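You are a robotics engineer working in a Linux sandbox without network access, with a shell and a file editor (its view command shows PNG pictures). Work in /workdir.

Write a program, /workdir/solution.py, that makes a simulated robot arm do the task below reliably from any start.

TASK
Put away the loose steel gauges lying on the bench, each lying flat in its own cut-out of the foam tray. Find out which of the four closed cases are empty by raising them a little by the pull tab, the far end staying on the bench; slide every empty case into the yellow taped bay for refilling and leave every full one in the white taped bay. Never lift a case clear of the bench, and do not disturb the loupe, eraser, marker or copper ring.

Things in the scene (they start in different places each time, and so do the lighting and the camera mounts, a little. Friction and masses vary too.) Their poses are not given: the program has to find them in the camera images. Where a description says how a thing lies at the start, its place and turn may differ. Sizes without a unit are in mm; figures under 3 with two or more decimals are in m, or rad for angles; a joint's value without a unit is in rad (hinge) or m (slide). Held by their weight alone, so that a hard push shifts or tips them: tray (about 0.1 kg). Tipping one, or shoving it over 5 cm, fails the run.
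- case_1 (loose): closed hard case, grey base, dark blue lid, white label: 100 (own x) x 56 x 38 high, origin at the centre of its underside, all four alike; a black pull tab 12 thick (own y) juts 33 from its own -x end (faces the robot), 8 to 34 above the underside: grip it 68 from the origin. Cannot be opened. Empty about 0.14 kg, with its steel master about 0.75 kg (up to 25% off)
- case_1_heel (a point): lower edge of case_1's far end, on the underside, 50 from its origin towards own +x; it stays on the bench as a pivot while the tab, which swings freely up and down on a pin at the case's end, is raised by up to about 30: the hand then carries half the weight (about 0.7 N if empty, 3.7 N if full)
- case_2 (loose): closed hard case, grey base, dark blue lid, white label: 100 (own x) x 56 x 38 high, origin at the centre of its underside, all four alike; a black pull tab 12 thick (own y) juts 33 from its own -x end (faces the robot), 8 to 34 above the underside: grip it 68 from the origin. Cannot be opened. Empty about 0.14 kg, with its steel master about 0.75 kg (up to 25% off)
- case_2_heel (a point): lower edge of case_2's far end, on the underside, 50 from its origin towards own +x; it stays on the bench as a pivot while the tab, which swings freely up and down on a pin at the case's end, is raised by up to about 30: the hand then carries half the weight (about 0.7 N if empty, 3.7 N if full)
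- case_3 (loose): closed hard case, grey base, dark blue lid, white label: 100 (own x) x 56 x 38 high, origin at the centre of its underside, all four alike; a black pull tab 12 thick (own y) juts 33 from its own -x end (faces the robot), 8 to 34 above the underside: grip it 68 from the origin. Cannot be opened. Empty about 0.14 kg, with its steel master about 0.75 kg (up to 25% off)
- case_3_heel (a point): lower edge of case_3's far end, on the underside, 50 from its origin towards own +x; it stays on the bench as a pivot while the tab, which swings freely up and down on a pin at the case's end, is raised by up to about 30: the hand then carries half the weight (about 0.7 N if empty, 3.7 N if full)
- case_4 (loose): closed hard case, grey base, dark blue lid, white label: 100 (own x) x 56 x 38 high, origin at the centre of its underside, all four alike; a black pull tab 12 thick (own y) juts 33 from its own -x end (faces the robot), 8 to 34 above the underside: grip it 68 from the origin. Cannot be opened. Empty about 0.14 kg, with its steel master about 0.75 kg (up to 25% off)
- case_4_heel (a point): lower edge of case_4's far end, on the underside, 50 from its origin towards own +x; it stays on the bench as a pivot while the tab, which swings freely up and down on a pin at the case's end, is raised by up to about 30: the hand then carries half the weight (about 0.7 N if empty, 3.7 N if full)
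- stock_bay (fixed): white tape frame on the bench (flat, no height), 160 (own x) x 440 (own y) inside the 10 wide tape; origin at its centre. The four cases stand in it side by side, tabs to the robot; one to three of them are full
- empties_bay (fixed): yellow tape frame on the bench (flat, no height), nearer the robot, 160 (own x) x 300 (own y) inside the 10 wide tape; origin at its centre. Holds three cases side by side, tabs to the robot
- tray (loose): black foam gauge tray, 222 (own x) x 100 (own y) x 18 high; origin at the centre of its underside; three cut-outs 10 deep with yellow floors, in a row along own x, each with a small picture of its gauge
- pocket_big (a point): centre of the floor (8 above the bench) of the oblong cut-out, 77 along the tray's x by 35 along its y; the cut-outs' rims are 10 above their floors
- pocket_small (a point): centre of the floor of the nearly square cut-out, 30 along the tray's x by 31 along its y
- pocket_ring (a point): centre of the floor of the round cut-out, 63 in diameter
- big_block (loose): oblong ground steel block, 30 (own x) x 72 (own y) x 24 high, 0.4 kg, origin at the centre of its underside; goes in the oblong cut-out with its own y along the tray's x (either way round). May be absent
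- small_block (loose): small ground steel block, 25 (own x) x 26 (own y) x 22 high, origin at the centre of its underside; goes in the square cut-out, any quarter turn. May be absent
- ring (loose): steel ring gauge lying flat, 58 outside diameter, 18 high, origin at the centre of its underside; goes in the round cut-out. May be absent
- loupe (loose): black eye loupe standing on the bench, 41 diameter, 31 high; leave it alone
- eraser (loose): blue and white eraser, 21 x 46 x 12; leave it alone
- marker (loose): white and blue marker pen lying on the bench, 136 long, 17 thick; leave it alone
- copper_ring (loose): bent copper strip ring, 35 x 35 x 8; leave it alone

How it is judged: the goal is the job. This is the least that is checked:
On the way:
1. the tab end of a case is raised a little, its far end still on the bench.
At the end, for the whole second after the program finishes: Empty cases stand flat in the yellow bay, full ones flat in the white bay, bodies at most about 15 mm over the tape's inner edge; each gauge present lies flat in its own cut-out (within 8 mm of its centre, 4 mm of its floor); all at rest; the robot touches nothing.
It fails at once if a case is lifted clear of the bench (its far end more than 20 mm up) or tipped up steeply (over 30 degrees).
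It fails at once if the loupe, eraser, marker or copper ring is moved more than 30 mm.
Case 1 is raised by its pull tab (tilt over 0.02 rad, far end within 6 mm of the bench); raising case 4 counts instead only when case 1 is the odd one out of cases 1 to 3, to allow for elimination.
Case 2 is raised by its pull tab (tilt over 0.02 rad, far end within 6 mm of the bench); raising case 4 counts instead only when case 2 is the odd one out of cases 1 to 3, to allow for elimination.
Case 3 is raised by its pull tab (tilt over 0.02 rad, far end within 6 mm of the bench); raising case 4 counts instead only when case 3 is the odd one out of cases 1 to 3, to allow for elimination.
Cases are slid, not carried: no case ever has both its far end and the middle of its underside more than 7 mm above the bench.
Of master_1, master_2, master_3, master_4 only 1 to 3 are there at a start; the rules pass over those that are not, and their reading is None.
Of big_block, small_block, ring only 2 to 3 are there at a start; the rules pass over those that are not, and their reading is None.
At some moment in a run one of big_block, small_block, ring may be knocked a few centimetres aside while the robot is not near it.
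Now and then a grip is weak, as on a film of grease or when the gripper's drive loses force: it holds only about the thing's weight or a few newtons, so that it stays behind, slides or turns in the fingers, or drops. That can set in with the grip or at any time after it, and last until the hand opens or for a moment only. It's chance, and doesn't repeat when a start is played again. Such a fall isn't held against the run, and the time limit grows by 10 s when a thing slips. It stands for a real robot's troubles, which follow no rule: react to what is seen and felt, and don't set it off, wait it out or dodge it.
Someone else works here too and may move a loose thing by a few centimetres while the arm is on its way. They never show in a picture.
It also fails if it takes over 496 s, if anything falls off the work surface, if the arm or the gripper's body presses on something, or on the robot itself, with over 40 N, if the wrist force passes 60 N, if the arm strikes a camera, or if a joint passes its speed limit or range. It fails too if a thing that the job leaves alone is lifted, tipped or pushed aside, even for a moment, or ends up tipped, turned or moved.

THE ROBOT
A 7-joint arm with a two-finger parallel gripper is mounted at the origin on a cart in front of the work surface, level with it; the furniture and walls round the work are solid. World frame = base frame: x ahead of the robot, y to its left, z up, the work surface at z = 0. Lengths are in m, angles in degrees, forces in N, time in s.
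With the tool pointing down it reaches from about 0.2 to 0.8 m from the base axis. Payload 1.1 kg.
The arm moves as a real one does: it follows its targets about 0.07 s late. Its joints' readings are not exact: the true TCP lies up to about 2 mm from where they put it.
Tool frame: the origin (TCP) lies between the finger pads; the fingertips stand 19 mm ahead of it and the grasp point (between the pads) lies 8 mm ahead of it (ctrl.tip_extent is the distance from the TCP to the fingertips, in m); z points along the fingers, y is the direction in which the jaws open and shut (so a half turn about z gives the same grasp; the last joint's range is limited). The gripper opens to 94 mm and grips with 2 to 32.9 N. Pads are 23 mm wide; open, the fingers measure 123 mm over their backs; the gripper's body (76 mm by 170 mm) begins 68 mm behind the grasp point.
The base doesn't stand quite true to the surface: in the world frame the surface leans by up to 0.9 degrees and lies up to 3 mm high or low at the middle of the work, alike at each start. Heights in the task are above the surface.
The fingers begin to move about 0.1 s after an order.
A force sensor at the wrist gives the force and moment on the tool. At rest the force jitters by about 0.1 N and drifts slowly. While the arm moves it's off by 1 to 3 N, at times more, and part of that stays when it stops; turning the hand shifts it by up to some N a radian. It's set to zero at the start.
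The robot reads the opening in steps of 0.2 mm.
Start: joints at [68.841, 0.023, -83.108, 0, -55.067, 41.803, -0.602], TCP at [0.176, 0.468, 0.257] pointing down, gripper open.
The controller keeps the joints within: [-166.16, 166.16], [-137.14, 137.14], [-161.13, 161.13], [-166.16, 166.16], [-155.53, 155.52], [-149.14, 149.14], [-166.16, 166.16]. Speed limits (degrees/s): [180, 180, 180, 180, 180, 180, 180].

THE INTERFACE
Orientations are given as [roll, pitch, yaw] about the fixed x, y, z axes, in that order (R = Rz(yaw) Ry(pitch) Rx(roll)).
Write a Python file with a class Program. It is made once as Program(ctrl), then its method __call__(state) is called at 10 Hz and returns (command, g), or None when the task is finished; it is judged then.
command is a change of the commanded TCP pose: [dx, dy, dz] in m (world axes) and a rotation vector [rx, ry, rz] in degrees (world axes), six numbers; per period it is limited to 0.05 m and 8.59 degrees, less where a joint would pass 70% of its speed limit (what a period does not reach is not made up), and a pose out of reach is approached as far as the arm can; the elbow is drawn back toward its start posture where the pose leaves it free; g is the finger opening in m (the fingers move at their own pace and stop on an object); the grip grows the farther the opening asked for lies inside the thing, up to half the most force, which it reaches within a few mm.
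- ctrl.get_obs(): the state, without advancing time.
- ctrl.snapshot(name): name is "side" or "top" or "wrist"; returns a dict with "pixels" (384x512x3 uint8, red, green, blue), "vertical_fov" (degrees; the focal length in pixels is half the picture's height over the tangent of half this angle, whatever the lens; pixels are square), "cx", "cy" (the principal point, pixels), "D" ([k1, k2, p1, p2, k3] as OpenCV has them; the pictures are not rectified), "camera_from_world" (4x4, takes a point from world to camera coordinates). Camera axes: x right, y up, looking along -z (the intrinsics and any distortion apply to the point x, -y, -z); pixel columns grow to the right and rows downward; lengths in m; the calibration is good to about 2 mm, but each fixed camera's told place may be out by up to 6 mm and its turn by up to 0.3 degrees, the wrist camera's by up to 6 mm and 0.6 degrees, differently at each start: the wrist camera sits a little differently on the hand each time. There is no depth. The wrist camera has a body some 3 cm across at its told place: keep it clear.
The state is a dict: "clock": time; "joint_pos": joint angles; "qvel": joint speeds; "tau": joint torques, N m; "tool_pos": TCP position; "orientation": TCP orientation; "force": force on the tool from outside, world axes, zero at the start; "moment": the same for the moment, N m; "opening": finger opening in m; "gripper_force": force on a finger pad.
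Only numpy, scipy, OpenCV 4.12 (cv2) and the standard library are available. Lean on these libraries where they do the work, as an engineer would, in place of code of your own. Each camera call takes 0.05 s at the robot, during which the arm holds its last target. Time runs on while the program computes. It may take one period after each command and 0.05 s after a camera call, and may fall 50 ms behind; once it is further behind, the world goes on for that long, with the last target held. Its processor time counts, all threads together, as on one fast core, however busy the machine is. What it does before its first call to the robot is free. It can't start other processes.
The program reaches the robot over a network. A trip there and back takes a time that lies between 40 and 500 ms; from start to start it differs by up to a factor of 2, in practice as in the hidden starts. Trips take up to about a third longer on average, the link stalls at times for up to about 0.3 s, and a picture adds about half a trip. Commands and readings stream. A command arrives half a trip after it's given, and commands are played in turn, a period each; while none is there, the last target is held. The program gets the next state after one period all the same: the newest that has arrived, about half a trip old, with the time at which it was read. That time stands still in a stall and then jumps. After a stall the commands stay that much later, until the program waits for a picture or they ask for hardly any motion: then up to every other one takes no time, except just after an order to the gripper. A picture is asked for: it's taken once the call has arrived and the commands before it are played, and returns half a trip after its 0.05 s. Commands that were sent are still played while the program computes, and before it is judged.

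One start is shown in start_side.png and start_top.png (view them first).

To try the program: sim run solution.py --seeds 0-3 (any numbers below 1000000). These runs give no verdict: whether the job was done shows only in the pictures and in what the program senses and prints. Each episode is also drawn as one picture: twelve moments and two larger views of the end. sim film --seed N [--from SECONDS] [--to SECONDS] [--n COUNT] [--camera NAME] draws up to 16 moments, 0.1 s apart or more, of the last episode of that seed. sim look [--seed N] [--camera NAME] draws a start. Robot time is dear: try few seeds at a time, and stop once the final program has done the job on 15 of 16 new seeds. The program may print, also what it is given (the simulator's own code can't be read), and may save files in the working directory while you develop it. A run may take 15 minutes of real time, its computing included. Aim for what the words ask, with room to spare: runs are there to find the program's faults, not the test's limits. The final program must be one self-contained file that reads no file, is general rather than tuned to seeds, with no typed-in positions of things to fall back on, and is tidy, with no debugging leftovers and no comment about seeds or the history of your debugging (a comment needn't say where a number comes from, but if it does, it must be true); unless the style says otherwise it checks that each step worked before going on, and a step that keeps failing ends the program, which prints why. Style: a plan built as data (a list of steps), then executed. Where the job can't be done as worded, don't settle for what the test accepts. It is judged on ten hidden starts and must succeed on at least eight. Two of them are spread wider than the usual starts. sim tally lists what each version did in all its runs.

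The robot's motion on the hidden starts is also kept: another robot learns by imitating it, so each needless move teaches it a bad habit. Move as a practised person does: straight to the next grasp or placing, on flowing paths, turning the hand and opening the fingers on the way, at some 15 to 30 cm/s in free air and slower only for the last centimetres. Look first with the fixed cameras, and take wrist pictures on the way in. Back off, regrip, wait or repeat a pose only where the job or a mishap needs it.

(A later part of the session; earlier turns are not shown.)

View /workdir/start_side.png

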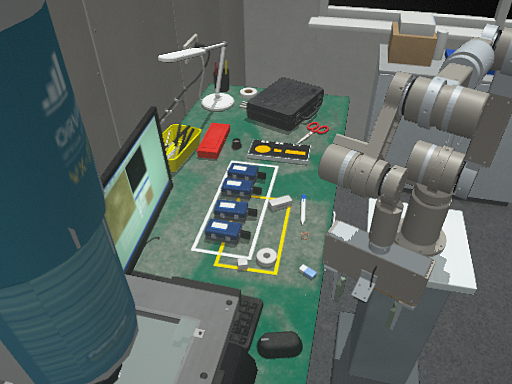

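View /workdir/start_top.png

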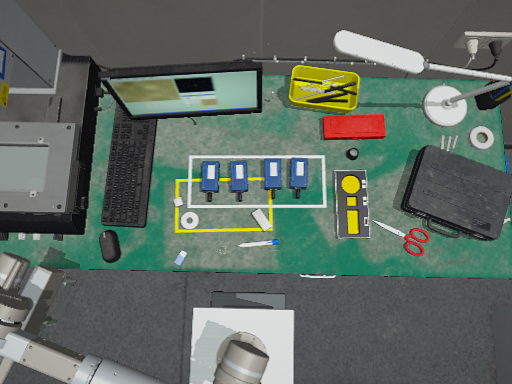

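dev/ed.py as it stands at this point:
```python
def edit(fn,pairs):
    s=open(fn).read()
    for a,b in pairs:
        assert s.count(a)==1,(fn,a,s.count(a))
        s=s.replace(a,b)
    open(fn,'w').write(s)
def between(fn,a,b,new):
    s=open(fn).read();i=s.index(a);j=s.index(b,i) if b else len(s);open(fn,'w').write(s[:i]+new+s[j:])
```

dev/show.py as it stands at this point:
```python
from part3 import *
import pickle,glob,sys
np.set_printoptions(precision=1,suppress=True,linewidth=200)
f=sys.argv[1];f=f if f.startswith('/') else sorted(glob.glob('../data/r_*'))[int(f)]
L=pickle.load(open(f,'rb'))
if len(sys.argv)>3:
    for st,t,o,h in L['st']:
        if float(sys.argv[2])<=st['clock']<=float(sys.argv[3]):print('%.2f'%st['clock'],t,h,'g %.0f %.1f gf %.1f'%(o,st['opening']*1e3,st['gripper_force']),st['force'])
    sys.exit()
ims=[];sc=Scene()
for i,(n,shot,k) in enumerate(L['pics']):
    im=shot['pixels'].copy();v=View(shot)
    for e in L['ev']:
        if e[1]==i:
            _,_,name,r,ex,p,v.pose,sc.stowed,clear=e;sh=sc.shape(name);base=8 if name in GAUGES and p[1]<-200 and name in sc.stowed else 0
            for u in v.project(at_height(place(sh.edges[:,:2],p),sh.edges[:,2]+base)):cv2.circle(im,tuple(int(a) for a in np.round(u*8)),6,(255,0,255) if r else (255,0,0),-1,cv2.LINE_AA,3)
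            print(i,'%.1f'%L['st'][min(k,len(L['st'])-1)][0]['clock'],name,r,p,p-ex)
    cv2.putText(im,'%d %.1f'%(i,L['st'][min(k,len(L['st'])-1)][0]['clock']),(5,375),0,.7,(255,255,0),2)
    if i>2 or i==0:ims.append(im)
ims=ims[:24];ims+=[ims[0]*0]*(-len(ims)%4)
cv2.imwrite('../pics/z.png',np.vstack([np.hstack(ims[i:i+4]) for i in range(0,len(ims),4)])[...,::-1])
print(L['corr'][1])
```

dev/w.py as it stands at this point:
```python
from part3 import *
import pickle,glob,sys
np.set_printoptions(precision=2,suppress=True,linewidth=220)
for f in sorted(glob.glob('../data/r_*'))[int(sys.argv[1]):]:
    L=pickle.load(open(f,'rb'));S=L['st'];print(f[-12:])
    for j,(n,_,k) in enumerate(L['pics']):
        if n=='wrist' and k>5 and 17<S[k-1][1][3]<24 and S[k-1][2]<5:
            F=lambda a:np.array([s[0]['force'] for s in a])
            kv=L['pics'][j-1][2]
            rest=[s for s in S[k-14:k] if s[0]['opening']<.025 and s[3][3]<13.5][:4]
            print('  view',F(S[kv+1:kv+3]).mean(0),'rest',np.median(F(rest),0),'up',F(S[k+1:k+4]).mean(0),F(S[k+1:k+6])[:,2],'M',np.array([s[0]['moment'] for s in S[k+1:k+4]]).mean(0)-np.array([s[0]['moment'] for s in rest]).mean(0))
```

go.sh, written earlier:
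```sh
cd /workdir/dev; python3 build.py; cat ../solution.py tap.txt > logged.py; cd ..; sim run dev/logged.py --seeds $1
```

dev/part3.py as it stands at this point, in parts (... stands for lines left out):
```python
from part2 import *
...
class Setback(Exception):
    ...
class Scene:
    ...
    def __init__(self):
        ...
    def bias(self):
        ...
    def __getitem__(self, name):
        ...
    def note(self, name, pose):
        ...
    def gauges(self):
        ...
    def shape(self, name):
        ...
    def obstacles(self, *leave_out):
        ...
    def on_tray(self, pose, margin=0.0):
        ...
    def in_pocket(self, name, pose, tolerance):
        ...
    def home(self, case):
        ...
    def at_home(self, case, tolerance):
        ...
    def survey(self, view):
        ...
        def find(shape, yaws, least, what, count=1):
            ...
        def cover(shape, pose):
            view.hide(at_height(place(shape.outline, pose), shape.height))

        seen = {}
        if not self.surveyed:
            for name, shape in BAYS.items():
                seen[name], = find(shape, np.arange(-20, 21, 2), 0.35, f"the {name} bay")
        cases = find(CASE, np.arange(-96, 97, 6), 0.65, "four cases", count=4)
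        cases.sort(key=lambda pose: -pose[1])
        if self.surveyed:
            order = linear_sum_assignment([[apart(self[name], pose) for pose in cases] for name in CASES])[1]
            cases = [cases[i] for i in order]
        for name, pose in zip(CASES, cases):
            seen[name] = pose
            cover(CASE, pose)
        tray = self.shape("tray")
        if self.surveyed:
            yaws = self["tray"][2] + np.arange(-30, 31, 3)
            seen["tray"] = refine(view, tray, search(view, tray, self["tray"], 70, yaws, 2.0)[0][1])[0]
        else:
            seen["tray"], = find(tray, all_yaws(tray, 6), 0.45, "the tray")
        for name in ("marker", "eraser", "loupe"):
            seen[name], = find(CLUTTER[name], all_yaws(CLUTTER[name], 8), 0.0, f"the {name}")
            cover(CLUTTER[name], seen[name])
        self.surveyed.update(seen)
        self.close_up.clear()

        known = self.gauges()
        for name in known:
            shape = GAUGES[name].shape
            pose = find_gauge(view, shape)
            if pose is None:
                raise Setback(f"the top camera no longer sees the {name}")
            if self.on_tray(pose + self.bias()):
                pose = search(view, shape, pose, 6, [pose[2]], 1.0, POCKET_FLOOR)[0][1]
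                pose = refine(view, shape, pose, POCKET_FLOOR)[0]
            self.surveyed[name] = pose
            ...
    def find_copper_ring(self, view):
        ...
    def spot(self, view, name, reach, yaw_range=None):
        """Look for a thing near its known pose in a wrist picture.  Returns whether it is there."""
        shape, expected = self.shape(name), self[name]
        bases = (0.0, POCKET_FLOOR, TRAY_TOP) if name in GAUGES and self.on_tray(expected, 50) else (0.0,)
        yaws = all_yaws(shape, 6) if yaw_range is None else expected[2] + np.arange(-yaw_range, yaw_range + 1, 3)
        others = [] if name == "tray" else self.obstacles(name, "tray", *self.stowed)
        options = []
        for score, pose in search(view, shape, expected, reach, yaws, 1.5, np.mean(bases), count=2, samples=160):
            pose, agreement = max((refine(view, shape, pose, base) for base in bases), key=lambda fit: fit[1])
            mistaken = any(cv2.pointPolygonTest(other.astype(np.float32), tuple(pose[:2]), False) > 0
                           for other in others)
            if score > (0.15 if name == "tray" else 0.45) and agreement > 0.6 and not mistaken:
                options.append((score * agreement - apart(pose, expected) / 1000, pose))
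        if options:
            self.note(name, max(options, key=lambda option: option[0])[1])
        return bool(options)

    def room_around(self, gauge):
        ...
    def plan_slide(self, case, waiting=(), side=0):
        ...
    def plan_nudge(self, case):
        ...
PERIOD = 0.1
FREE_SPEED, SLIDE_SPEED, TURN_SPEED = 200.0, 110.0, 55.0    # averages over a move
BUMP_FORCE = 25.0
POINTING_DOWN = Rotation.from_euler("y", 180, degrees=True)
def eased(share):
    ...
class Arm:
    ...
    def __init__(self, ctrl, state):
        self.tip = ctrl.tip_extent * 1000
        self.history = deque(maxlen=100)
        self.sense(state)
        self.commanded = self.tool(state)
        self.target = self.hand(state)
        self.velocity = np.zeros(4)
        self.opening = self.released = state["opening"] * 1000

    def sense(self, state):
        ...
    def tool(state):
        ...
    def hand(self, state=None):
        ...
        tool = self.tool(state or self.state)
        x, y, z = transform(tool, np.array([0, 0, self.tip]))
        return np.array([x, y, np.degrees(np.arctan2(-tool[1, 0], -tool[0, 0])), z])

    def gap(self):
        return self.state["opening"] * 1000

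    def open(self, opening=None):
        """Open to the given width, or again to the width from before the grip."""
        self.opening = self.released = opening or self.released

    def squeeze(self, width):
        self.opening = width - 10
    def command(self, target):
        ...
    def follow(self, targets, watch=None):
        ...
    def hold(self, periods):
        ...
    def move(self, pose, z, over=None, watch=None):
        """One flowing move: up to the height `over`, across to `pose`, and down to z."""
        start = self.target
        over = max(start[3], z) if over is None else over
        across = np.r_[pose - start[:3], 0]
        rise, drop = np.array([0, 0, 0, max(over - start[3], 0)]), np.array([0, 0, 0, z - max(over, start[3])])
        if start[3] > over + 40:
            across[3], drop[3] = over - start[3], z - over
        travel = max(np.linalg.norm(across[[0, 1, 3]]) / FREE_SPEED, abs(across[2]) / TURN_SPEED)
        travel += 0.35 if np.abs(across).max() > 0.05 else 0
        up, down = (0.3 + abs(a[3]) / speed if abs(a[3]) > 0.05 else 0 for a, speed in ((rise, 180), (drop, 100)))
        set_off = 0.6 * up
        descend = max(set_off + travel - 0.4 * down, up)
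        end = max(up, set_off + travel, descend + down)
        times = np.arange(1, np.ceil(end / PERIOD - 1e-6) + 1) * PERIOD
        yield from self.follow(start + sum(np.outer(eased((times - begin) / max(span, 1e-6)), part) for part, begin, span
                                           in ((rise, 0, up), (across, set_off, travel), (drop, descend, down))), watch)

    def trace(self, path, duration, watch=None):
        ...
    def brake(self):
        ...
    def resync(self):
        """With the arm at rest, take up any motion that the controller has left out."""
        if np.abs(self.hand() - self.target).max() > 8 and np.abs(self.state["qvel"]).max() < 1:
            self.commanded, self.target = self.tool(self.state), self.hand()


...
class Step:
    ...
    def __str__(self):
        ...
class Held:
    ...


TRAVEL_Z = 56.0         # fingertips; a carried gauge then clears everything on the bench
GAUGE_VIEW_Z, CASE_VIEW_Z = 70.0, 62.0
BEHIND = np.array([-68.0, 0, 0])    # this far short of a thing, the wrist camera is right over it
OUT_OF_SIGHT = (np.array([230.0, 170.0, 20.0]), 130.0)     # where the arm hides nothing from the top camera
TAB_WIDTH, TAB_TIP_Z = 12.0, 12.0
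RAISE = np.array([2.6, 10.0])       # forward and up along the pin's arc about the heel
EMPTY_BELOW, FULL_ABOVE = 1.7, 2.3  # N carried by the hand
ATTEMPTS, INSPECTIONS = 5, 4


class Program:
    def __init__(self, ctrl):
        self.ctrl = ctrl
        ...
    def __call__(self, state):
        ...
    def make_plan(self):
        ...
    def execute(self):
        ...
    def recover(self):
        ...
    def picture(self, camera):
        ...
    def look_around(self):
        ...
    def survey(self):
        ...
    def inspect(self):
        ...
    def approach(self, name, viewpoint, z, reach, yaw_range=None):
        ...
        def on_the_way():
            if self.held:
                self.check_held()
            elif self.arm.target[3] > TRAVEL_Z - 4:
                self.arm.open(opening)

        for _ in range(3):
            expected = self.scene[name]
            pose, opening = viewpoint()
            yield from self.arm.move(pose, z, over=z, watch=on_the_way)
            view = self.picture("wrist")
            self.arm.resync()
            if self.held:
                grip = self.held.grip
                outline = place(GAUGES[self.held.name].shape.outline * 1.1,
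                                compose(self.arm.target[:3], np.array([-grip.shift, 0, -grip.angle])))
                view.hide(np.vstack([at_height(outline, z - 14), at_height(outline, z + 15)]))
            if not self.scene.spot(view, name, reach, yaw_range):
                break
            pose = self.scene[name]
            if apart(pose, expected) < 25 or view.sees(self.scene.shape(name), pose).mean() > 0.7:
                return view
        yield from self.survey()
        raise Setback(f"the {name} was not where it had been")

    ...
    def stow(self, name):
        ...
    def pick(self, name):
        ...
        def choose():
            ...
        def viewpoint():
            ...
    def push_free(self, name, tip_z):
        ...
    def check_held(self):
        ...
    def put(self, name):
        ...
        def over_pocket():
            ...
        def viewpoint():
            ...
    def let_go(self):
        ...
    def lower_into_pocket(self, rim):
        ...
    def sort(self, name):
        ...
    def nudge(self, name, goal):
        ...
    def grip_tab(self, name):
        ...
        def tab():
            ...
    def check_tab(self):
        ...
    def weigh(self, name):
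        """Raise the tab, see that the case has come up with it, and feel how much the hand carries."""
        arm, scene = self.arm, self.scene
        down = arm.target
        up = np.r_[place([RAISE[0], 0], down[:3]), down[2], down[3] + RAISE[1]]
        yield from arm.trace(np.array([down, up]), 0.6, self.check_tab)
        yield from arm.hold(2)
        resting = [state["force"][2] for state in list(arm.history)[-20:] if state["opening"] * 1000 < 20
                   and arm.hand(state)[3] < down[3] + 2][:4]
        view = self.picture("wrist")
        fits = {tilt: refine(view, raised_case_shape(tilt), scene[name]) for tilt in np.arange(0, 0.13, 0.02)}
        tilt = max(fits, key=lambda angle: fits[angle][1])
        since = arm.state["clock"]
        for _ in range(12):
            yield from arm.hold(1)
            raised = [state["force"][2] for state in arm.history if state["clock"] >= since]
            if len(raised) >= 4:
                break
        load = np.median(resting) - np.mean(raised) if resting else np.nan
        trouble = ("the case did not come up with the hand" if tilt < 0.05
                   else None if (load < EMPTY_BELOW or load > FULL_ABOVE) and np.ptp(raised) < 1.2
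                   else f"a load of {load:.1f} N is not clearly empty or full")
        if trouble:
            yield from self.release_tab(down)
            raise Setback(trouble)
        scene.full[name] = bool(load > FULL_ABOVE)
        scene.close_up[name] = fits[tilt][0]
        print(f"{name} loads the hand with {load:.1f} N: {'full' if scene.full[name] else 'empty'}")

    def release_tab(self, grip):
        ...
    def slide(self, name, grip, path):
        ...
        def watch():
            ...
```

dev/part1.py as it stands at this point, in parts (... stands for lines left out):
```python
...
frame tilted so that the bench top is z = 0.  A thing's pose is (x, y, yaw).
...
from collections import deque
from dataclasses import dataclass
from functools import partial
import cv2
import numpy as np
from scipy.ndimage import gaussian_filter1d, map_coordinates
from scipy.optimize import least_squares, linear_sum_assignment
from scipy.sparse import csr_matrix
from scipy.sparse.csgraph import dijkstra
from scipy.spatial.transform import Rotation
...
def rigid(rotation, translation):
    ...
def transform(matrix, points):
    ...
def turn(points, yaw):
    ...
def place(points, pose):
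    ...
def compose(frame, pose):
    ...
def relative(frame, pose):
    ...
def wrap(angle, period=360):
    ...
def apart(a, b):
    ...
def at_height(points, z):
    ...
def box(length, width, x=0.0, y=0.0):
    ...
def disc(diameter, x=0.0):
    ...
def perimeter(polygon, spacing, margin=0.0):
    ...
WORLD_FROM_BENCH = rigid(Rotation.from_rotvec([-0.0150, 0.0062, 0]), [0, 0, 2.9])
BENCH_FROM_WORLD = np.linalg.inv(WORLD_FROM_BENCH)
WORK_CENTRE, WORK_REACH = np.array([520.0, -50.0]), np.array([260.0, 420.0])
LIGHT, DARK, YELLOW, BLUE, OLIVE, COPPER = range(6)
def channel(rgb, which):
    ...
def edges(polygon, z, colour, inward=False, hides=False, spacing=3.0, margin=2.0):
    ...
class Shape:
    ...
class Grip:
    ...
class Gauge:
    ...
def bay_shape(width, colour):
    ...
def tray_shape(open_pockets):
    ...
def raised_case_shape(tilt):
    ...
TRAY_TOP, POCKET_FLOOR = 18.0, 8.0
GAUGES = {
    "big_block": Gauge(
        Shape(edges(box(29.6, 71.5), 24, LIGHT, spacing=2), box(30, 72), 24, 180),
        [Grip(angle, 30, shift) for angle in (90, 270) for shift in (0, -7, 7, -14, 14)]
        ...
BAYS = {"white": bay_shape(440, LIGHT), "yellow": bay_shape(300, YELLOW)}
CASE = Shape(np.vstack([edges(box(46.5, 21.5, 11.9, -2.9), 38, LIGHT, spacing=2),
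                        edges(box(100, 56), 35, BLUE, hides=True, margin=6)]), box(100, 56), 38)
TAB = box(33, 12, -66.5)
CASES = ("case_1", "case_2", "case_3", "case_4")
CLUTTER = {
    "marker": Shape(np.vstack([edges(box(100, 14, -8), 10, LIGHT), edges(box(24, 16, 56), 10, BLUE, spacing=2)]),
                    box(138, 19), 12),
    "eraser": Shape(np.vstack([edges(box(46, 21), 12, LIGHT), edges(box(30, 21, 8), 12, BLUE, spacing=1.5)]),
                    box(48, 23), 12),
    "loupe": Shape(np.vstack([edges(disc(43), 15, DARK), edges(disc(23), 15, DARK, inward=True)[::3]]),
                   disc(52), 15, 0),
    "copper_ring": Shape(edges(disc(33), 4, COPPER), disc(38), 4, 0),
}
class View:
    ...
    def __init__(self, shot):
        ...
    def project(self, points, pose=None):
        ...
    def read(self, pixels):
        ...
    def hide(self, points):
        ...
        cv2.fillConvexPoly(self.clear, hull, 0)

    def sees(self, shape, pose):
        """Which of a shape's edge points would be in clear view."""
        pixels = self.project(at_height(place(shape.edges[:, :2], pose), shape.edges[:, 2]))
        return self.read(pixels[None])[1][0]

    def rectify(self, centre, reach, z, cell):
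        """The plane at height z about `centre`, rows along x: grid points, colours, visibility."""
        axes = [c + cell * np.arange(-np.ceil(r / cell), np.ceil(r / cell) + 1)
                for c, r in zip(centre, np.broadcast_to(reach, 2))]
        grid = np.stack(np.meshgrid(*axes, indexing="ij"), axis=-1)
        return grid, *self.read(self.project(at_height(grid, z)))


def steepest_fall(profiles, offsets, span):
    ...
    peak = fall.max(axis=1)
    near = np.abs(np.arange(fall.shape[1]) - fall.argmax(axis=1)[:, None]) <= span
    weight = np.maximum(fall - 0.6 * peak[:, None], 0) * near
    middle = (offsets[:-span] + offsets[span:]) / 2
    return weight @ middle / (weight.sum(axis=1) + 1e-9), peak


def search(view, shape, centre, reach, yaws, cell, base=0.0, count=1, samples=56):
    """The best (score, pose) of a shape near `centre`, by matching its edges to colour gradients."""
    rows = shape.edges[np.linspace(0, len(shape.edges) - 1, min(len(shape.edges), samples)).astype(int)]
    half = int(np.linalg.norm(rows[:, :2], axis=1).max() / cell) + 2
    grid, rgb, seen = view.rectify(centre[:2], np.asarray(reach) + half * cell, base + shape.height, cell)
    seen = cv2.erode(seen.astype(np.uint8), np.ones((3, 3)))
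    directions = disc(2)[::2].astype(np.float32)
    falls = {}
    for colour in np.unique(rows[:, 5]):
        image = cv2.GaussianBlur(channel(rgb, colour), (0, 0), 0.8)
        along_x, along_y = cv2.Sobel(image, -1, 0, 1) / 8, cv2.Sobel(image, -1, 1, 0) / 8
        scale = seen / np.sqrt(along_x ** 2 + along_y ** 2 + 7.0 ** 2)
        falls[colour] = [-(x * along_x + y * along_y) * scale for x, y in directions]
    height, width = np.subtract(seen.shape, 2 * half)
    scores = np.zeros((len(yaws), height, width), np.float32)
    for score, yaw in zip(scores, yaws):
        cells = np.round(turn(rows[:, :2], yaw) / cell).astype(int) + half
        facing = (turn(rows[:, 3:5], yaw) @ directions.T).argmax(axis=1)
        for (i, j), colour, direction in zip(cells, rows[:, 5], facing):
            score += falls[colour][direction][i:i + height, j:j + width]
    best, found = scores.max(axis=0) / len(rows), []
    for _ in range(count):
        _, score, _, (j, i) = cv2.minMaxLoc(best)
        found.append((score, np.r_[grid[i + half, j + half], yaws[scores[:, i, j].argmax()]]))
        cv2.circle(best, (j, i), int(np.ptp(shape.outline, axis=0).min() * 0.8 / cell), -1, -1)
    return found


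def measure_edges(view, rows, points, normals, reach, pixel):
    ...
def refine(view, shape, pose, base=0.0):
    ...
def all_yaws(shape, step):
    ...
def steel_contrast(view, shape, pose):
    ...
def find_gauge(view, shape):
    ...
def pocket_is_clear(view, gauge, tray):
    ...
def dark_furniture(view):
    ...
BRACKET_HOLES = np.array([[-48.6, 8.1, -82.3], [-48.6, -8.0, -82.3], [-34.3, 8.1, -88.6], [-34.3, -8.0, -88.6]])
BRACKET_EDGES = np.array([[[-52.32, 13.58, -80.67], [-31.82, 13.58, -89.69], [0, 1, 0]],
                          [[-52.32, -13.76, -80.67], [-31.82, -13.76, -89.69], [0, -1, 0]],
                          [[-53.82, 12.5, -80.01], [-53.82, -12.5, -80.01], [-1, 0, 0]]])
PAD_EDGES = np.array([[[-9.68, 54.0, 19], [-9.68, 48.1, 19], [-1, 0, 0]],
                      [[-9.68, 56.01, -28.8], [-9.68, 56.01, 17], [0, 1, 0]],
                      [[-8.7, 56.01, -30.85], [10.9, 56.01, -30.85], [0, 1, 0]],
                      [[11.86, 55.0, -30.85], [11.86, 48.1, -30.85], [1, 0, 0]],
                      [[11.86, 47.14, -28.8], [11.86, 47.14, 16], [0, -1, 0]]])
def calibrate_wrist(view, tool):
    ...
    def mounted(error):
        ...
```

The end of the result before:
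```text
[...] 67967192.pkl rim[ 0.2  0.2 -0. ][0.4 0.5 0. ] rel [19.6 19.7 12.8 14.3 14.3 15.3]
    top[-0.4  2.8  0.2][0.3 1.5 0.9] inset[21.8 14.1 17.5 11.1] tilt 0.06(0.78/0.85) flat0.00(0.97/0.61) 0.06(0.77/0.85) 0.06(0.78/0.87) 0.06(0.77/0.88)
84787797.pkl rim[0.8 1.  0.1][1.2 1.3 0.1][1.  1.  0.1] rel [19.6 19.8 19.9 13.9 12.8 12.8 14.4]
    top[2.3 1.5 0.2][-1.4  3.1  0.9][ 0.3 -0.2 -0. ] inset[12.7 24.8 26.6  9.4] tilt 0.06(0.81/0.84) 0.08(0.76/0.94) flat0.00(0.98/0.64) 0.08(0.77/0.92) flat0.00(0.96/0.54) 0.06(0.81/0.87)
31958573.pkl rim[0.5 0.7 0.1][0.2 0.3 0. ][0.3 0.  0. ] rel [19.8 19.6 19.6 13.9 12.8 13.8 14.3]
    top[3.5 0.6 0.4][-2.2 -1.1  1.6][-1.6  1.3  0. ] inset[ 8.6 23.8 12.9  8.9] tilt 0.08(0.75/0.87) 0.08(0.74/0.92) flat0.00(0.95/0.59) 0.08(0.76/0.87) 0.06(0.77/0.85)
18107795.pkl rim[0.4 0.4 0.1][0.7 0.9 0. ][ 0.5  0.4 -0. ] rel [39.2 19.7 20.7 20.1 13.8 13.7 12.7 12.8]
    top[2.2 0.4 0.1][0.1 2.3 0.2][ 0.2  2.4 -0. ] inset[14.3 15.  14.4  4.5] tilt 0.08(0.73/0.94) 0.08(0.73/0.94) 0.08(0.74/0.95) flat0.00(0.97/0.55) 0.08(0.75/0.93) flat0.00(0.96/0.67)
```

```bash
cd /workdir/dev; python3 - <<'E'
from ed import *
edit('part3.py',[
('''        options = []
        for score, pose in search(view, shape, expected, reach, yaws, 1.5, np.mean(bases), count=2, samples=160):
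            pose, agreement = max((refine(view, shape, pose, base) for base in bases), key=lambda fit: fit[1])
''','''        options = []
        for score, pose in search(view, shape, expected, reach, yaws, 1.5, count=2, samples=160):
            pose, agreement = max((refine(view, shape, view.along_sight(pose, shape.height, base), base)
                                   for base in bases), key=lambda fit: fit[1])
'''),
('''                pose = search(view, shape, pose, 6, [pose[2]], 1.0, POCKET_FLOOR)[0][1]
                pose = refine(view, shape, pose, POCKET_FLOOR)[0]
''','''                pose = view.along_sight(pose, shape.height, POCKET_FLOOR)
'''),
('''        travel = max(np.linalg.norm(across[[0, 1, 3]]) / FREE_SPEED, abs(across[2]) / TURN_SPEED)
''','''        swing = np.degrees(np.arctan2(pose[1], pose[0]) - np.arctan2(start[1], start[0]))
        turning = np.abs([across[2], swing, across[2] - swing]).max()
        travel = max(np.linalg.norm(across[[0, 1, 3]]) / FREE_SPEED, turning / TURN_SPEED)
'''),
('.max() > 8 and','.max() > 5 and'),
('RAISE = np.array([2.6, 10.0]) ','RAISE = np.array([3.2, 12.0]) '),
('EMPTY_BELOW, FULL_ABOVE = 1.7, 2.3','EMPTY_BELOW, FULL_ABOVE = 1.6, 2.3'),
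('''    def open(self, opening=None):''','''    def force_zero(self):
        """The vertical force lately read with the arm still and the fingers free."""
        free = [state for state in self.history if state["gripper_force"] < 0.5]
        free.sort(key=lambda state: np.abs(state["qvel"]).max())
        return np.median([state["force"][2] for state in free[:9]])

    def open(self, opening=None):'''),
('deque(maxlen=100)','deque(maxlen=120)'),
])
between('part3.py','        resting = [state','        if trouble:','''        view = self.picture("wrist")
        since = arm.state["clock"]
        fits = {tilt: refine(view, raised_case_shape(tilt), scene[name]) for tilt in np.arange(0, 0.13, 0.02)}
        tilt = max(fits, key=lambda angle: fits[angle][1])
        for _ in range(12):
            yield from arm.hold(1)
            raised = [state["force"][2] for state in arm.history if state["clock"] >= since]
            if len(raised) >= 4:
                break
        load, trouble = arm.force_zero() - np.mean(raised), None
        if tilt < 0.03 or fits[tilt][1] < 0.6:
            trouble = "the case did not come up with the hand"
        elif EMPTY_BELOW <= load <= FULL_ABOVE or np.ptp(raised) > 1.2:
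            trouble = f"a load of {load:.1f} N is not clearly empty or full"
''')
edit('part1.py',[
('def search(view, shape, centre, reach, yaws, cell, base=0.0, count=1','def search(view, shape, centre, reach, yaws, cell, count=1'),
('half * cell, base + shape.height, cell)','half * cell, shape.height, cell)'),
('''    def rectify(''','''    def along_sight(self, pose, z, rise):
        """The pose that looks the same as `pose` at height z, for a thing that is `rise` higher."""
        eye = self.pose[:3, 3]
        return np.r_[pose[:2] + (eye[:2] - pose[:2]) * rise / (eye[2] - z), pose[2]]

    def rectify('''),
])
E
cat >> tap.txt <<'E'
def _exec(s):
    yield from _P.execute(s)
    print('end %.1f'%s.arm.state['clock'])
    if not AUDIT: return
    sc=s.scene;s.log['scene0']={k:(v.copy()) for k,v in sc.__dict__.items()}
    for n in sc.gauges():
        G=GAUGES[n];p=compose(sc['tray'],G.pocket*[1,1,0]);top=relative(p,sc[n])
        yield from s.arm.move(compose(p,np.array([-70,-17,0])),70)
        v=s.picture('wrist');sc.spot(v,'tray',30,9);sc.spot(v,n,20)
        a=[refine(v,G.shape,sc[n],b)[1] for b in (4,8,12,18)]
        print(n,'in pocket',np.round(relative(compose(sc['tray'],G.pocket*[1,1,0]),sc[n])[:2],1),'top',np.round(top[:2],1),'base 4/8/12/18',np.round(a,2))
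Program.execute=_exec
AUDIT=True
E
bash go.sh 29-32
```

```text
seed 29: ran (83.54 s, 1.77 s of it while the program computed)
  peaks (forces smoothed over 0.04 s; joint_speed as a share of its limit): {'wrist_N': 21.59, 'joint_speed': 0.34}; upsets: ['big_block knocked at 25.2 s']
  printed:
    /workdir/data/r_1799221832796418122.pkl
    18.7 s, stow small_block: the small_block was not where it had been
    24.1 s, stow small_block: the small_block was not where it had been
    29.7 s, stow small_block: the small_block was not where it had been
    35.3 s, stow small_block: the small_block was not where it had been
    case_1 loads the hand with 4.4 N: full
    case_2 loads the hand with 1.5 N: empty
    case_3 loads the hand with 4.5 N: full
    case_4 loads the hand with 3.6 N: full
    Done. Stowed: big_block, small_block. Empty: case_2.
    end 76.7
    big_block in pocket [-1.  -2.5] top [-0.2 -0.5] base 4/8/12/18 [0.84 0.98 0.75 0.52]
    small_block in pocket [ 0.3 -0.3] top [2.6 0.8] base 4/8/12/18 [0.83 0.89 0.86 0.69]
seed 30: ran (77.28 s, 0.83 s of it while the program computed)
  peaks (forces smoothed over 0.04 s; joint_speed as a share of its limit): {'wrist_N': 5.03, 'joint_speed': 0.3}
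  printed:
    /workdir/data/r_1799221832925518342.pkl
    case_4 loads the hand with 1.2 N: empty
    case_3 loads the hand with 3.5 N: full
    case_2 loads the hand with 1.0 N: empty
    case_1 loads the hand with 1.0 N: empty
    Done. Stowed: big_block, ring, small_block. Empty: case_1, case_2, case_4.
    end 68.5
    big_block in pocket [-1.2 -0.1] top [-1.   1.6] base 4/8/12/18 [0.77 0.99 0.84 0.55]
    ring in pocket [-0.6 -0.9] top [-0.3  2.3] base 4/8/12/18 [0.67 0.86 0.92 0.55]
    small_block in pocket [-0.3 -0.1] top [0.5 1.9] base 4/8/12/18 [0.86 0.91 0.88 0.69]
seed 31: ran (63.08 s, 0.67 s of it while the program computed)
  peaks (forces smoothed over 0.04 s; joint_speed as a share of its limit): {'wrist_N': 5.09, 'joint_speed': 0.4}; upsets: ['big_block was moved 18 mm at 8.4 s', 'small_block knocked at 39.3 s']
  printed:
    /workdir/data/r_1799221832748437685.pkl
    case_1 loads the hand with 1.1 N: empty
    case_2 loads the hand with 3.0 N: full
    case_3 loads the hand with 3.5 N: full
    case_4 loads the hand with 4.2 N: full
    Done. Stowed: big_block, small_block. Empty: case_1.
    end 55.8
    big_block in pocket [-0.7  0.8] top [-0.9  1.4] base 4/8/12/18 [0.78 0.99 0.83 0.53]
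    small_block in pocket [2.4 0.7] top [2.4 1.6] base 4/8/12/18 [0.85 0.86 0.8  0.62]
seed 32: ran (70.16 s, 0.63 s of it while the program computed)
  peaks (forces smoothed over 0.04 s; joint_speed as a share of its limit): {'wrist_N': 4.5, 'joint_speed': 0.5}; upsets: ['ring knocked at 29.4 s']
  printed:
    /workdir/data/r_1799221832734836354.pkl
    case_1 loads the hand with 4.0 N: full
    case_2 loads the hand with 3.5 N: full
    case_3 loads the hand with 3.7 N: full
    case_4 loads the hand with 0.9 N: empty
    Done. Stowed: ring, small_block. Empty: case_4.
    end 62.6
    ring in pocket [-2.7  0.7] top [-3.3  1.5] base 4/8/12/18 [0.68 0.9  0.88 0.58]
    small_block in pocket [1.  0.9] top [1.2 1.4] base 4/8/12/18 [0.87 0.91 0.86 0.65]
seed 29 drawn, picture: /workdir/pics/film_50_29.png
seed 30 drawn, picture: /workdir/pics/film_50_30.png
seed 31 drawn, picture: /workdir/pics/film_50_31.png
seed 32 drawn, picture: /workdir/pics/film_50_32.png
4 run
```

```bash
cd /workdir/dev; python3 show.py /workdir/data/r_1799221832796418122.pkl; python3 w.py -4; python3 show.py /workdir/data/r_1799221832796418122.pkl 9 14
```

View /workdir/pics/z.png

```text
3 4.1 big_block True [459.6 140.7  67.7] [ 4.7  0.2 -0.5]
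4 9.1 tray True [ 400.8 -249.9    3.1] [-2.7 -3.4 -0.4]
5 15.5 small_block False [560.3 136.4  54.3] [0. 0. 0.]
7 21.0 small_block False [560.3 136.4  54.3] [0. 0. 0.]
9 26.5 small_block False [560.3 136.4  54.2] [0. 0. 0.]
11 32.1 small_block False [560.3 136.4  54.3] [0. 0. 0.]
13 37.8 small_block True [562.3 135.7  53.2] [ 2.1 -0.7 -1.1]
14 43.0 tray True [ 398.8 -263.7   12.2] [-2.3 -0.4 -0.8]
15 48.8 case_1 True [624.8  55.7  -4.9] [ 1.8  1.8 -0.4]
15 48.8 case_2 True [634.8 -50.7  -3.1] [ 0.4 -0.2 -0.2]
17 54.6 case_2 True [634.7 -50.5  -3. ] [-0.1  0.2  0. ]
17 54.6 case_1 True [625.2  54.8  -5.1] [ 0.4 -1.9  0. ]
17 54.6 case_3 True [ 633.6 -160.5   -4.7] [-0.4 -1.6 -0.1]
19 60.1 case_2 True [487.8  10.1  -3.1] [-0.6  0.3 -0.1]
20 62.5 case_3 True [ 633.6 -159.9   -4.8] [-0.   0.6 -0.1]
20 62.5 case_4 True [ 626.8 -250.4   -3.3] [-0.6 -1.9 -0. ]
22 68.1 case_4 True [ 626.8 -250.    -3.5] [-0.   0.4 -0.2]
22 68.1 case_3 True [ 633.6 -160.4   -4.9] [-0.  -0.2 -0.1]
25 80.4 tray True [ 398.5 -263.9   12.2] [-2.3 -0.2 -0.8]
25 80.4 big_block True [ 339.2 -279.3  102.2] [-2.8 -1.4 -0. ]
26 81.6 tray True [ 399.  -263.6   12.2] [ 0.6  0.2 -0. ]
26 81.6 small_block True [ 406.9 -262.3   12.1] [-1.4 -1.4 -0.8]
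221
34836354.pkl
48437685.pkl
96418122.pkl
25518342.pkl
9.14 [ 279.  -254.2    3.4   56. ] [ 279.9 -236.5    2.5   57.4] g 20 29.9 gf 16.4 [-0.5 -0.8 -4. ]
9.80 [ 288.6 -254.     3.4   56. ] [ 275.  -254.3    3.5   56.8] g 20 29.9 gf 16.4 [ 0.1 -0.9 -3.8]
9.90 [ 302.4 -253.8    3.3   56. ] [ 275.1 -254.4    3.5   56.8] g 20 29.9 gf 16.4 [ 0.1 -0.9 -3.9]
10.00 [ 317.4 -253.5    3.2   56. ] [ 275.1 -254.4    3.5   56.8] g 20 29.9 gf 16.4 [-0.  -0.8 -4. ]
10.08 [ 330.4 -253.3    3.2   55.6] [ 276.  -255.3    3.3   56.8] g 20 29.9 gf 16.4 [ 0.3 -0.9 -4. ]
10.19 [ 338.7 -253.2    3.1   52.1] [ 283.2 -256.3    3.    56.9] g 20 29.9 gf 16.4 [ 1.2  0.2 -4.1]
10.29 [ 340.7 -253.1    3.1   45.9] [ 294.1 -255.9    3.    56.9] g 20 29.9 gf 16.4 [ 0.6  0.5 -4. ]
10.39 [ 340.7 -253.1    3.1   39. ] [ 309.2 -255.3    3.    56.8] g 20 29.9 gf 16.4 [-0.3 -1.  -3.7]
10.49 [ 340.7 -253.1    3.1   33.6] [ 323.8 -255.     3.    56.5] g 20 29.9 gf 16.4 [ 0.5 -2.1 -3.8]
10.58 [ 340.7 -253.1    3.1   31.5] [ 334.5 -254.8    3.    54.9] g 20 29.9 gf 16.4 [ 0.3 -1.7 -5. ]
10.70 [ 340.7 -253.1    3.1   31.5] [ 340.  -253.4    3.1   49.4] g 20 29.9 gf 16.4 [-0.4 -0.8 -4.3]
10.81 [ 340.7 -253.1    3.1   30.4] [ 343.6 -255.3    3.1   45.1] g 20 29.9 gf 16.4 [ 0.9 -1.6 -3.5]
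10.89 [ 340.7 -253.1    3.1   29.3] [ 343.8 -255.3    3.1   40.3] g 20 29.9 gf 16.4 [ 0.8 -1.7 -4.6]
11.01 [ 340.7 -253.1    3.1   28.2] [ 341.6 -253.5    3.1   34.2] g 20 29.9 gf 16.4 [ 0.2 -0.8 -3.9]
11.11 [ 340.7 -253.1    3.1   27.1] [ 341.3 -253.1    3.1   32.9] g 20 29.9 gf 16.4 [ 0.5 -0.9 -4. ]
11.20 [ 340.7 -253.1    3.1   26. ] [ 341.8 -253.1    3.1   32.6] g 20 29.9 gf 16.4 [ 0.5 -1.5 -3.7]
11.31 [ 340.7 -253.1    3.1   24.9] [ 341.6 -252.9    3.1   31.2] g 20 29.9 gf 16.4 [ 0.6 -1.7 -3.5]
11.41 [ 340.7 -253.1    3.1   23.8] [ 341.3 -252.6    3.1   29.6] g 20 29.9 gf 16.4 [ 0.7 -1.1 -4.2]
11.51 [ 340.7 -253.1    3.1   23. ] [ 341.2 -252.5    3.1   28.5] g 20 29.9 gf 16.4 [ 0.6 -1.4 -3.9]
11.60 [ 340.7 -253.1    3.1   23. ] [ 341.2 -252.5    3.1   27.5] g 20 29.9 gf 16.4 [ 0.4 -1.4 -3.9]
11.71 [ 340.7 -253.1    3.1   23. ] [ 341.2 -252.5    3.1   26.3] g 20 29.9 gf 16.4 [ 0.2 -1.1 -3.6]
11.80 [ 340.7 -253.1    3.1   21.9] [ 341.2 -252.5    3.1   25.2] g 20 29.9 gf 16.4 [ 0.3 -0.8 -4. ]
11.91 [ 340.7 -253.1    3.1   20.8] [ 341.1 -252.4    3.1   24.1] g 20 29.9 gf 16.4 [-0.1 -1.3 -4.1]
12.00 [ 340.7 -253.1    3.1   19.7] [ 341.1 -252.4    3.1   23.7] g 20 29.9 gf 16.4 [ 0.3 -0.9 -4. ]
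12.11 [ 340.7 -253.1    3.1   19. ] [ 341.1 -252.4    3.1   23.7] g 20 29.9 gf 16.4 [ 0.3 -1.  -4. ]
12.20 [ 340.7 -253.1    3.1   19. ] [ 341.2 -252.4    3.1   23.7] g 41 29.9 gf 16.4 [ 0.2 -0.8 -3.5]
12.29 [ 340.7 -253.1    3.1   19. ] [ 341.7 -252.8    3.1   22.8] g 41 29.9 gf 16.4 [ 0.4 -1.1 -3.9]
12.41 [ 340.7 -253.1    3.1   19. ] [ 341.1 -252.3    3.1   21. ] g 41 29.9 gf 16.4 [ 0.2 -1.2 -3.8]
12.50 [ 340.7 -253.1    3.1   22.6] [ 341.  -252.2    3.1   20. ] g 41 29.9 gf 16.4 [ 0.  -0.8 -3.8]
12.61 [ 340.7 -253.1    3.1   32.4] [ 341.1 -252.3    3.1   19.6] g 41 30.1 gf 0.2 [-0.2 -1.  -1.1]
12.71 [ 340.7 -253.1    3.1   45.6] [ 341.3 -252.4    3.1   19.7] g 41 39.0 gf 0.0 [ 0.2 -0.7 -0.2]
12.78 [ 340.9 -252.8    3.1   58.5] [ 341.3 -252.4    3.1   19.7] g 41 40.6 gf 0.0 [ 0.  -1.   0.1]
12.90 [ 342.  -249.7    2.8   67.5] [ 341.3 -252.4    3.1   19.7] g 44 41.0 gf 0.0 [ 0.3 -1.3  0.1]
13.01 [ 344.3 -243.8    2.2   70. ] [ 338.8 -250.6    3.1   21.7] g 44 41.0 gf 0.0 [-0.9 -2.  -1.2]
13.10 [ 347.7 -234.9    1.4   70. ] [ 337.8 -250.1    3.1   32. ] g 44 41.0 gf 0.0 [-0.  -2.   0.2]
13.21 [ 352.2 -223.3    0.4   70. ] [ 339.9 -252.2    3.    49.8] g 44 41.0 gf 0.0 [-0.1 -1.9 -0.8]
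13.31 [ 357.6 -209.    -0.9   70. ] [ 341.4 -252.3    2.7   63.3] g 44 41.2 gf 0.0 [ 0.5 -1.9  0.7]
13.40 [ 364.  -192.4   -2.4   70. ] [ 343.3 -248.7    2.4   70. ] g 44 43.2 gf 0.0 [ 0.4 -0.9 -0.1]
13.50 [ 371.2 -173.6   -4.1   70. ] [ 346.8 -241.9    1.7   72.6] g 44 43.4 gf 0.0 [-0.1 -1.9 -0.2]
13.61 [ 379.1 -153.    -6.    70. ] [ 352.9 -232.2    0.8   74.9] g 44 43.6 gf 0.0 [-0.2 -1.6 -1.1]
13.71 [ 387.6 -130.7   -8.    70. ] [ 357.8 -219.3   -0.4   75.3] g 44 43.6 gf 0.0 [ 0.6 -2.8  0.3]
13.79 [ 396.7 -107.1  -10.1   70. ] [ 362.4 -206.5   -1.6   75.2] g 44 43.6 gf 0.0 [-0.3 -1.7  0.6]
13.88 [406.1 -82.5 -12.3  70. ] [ 367.9 -192.3   -2.9   75.2] g 44 43.6 gf 0.0 [-0.2 -1.8  0.4]
14.00 [415.7 -57.3 -14.6  70. ] [ 377.3 -168.1   -5.1   75.2] g 44 43.6 gf 0.0 [ 1.5 -0.2  0. ]
```

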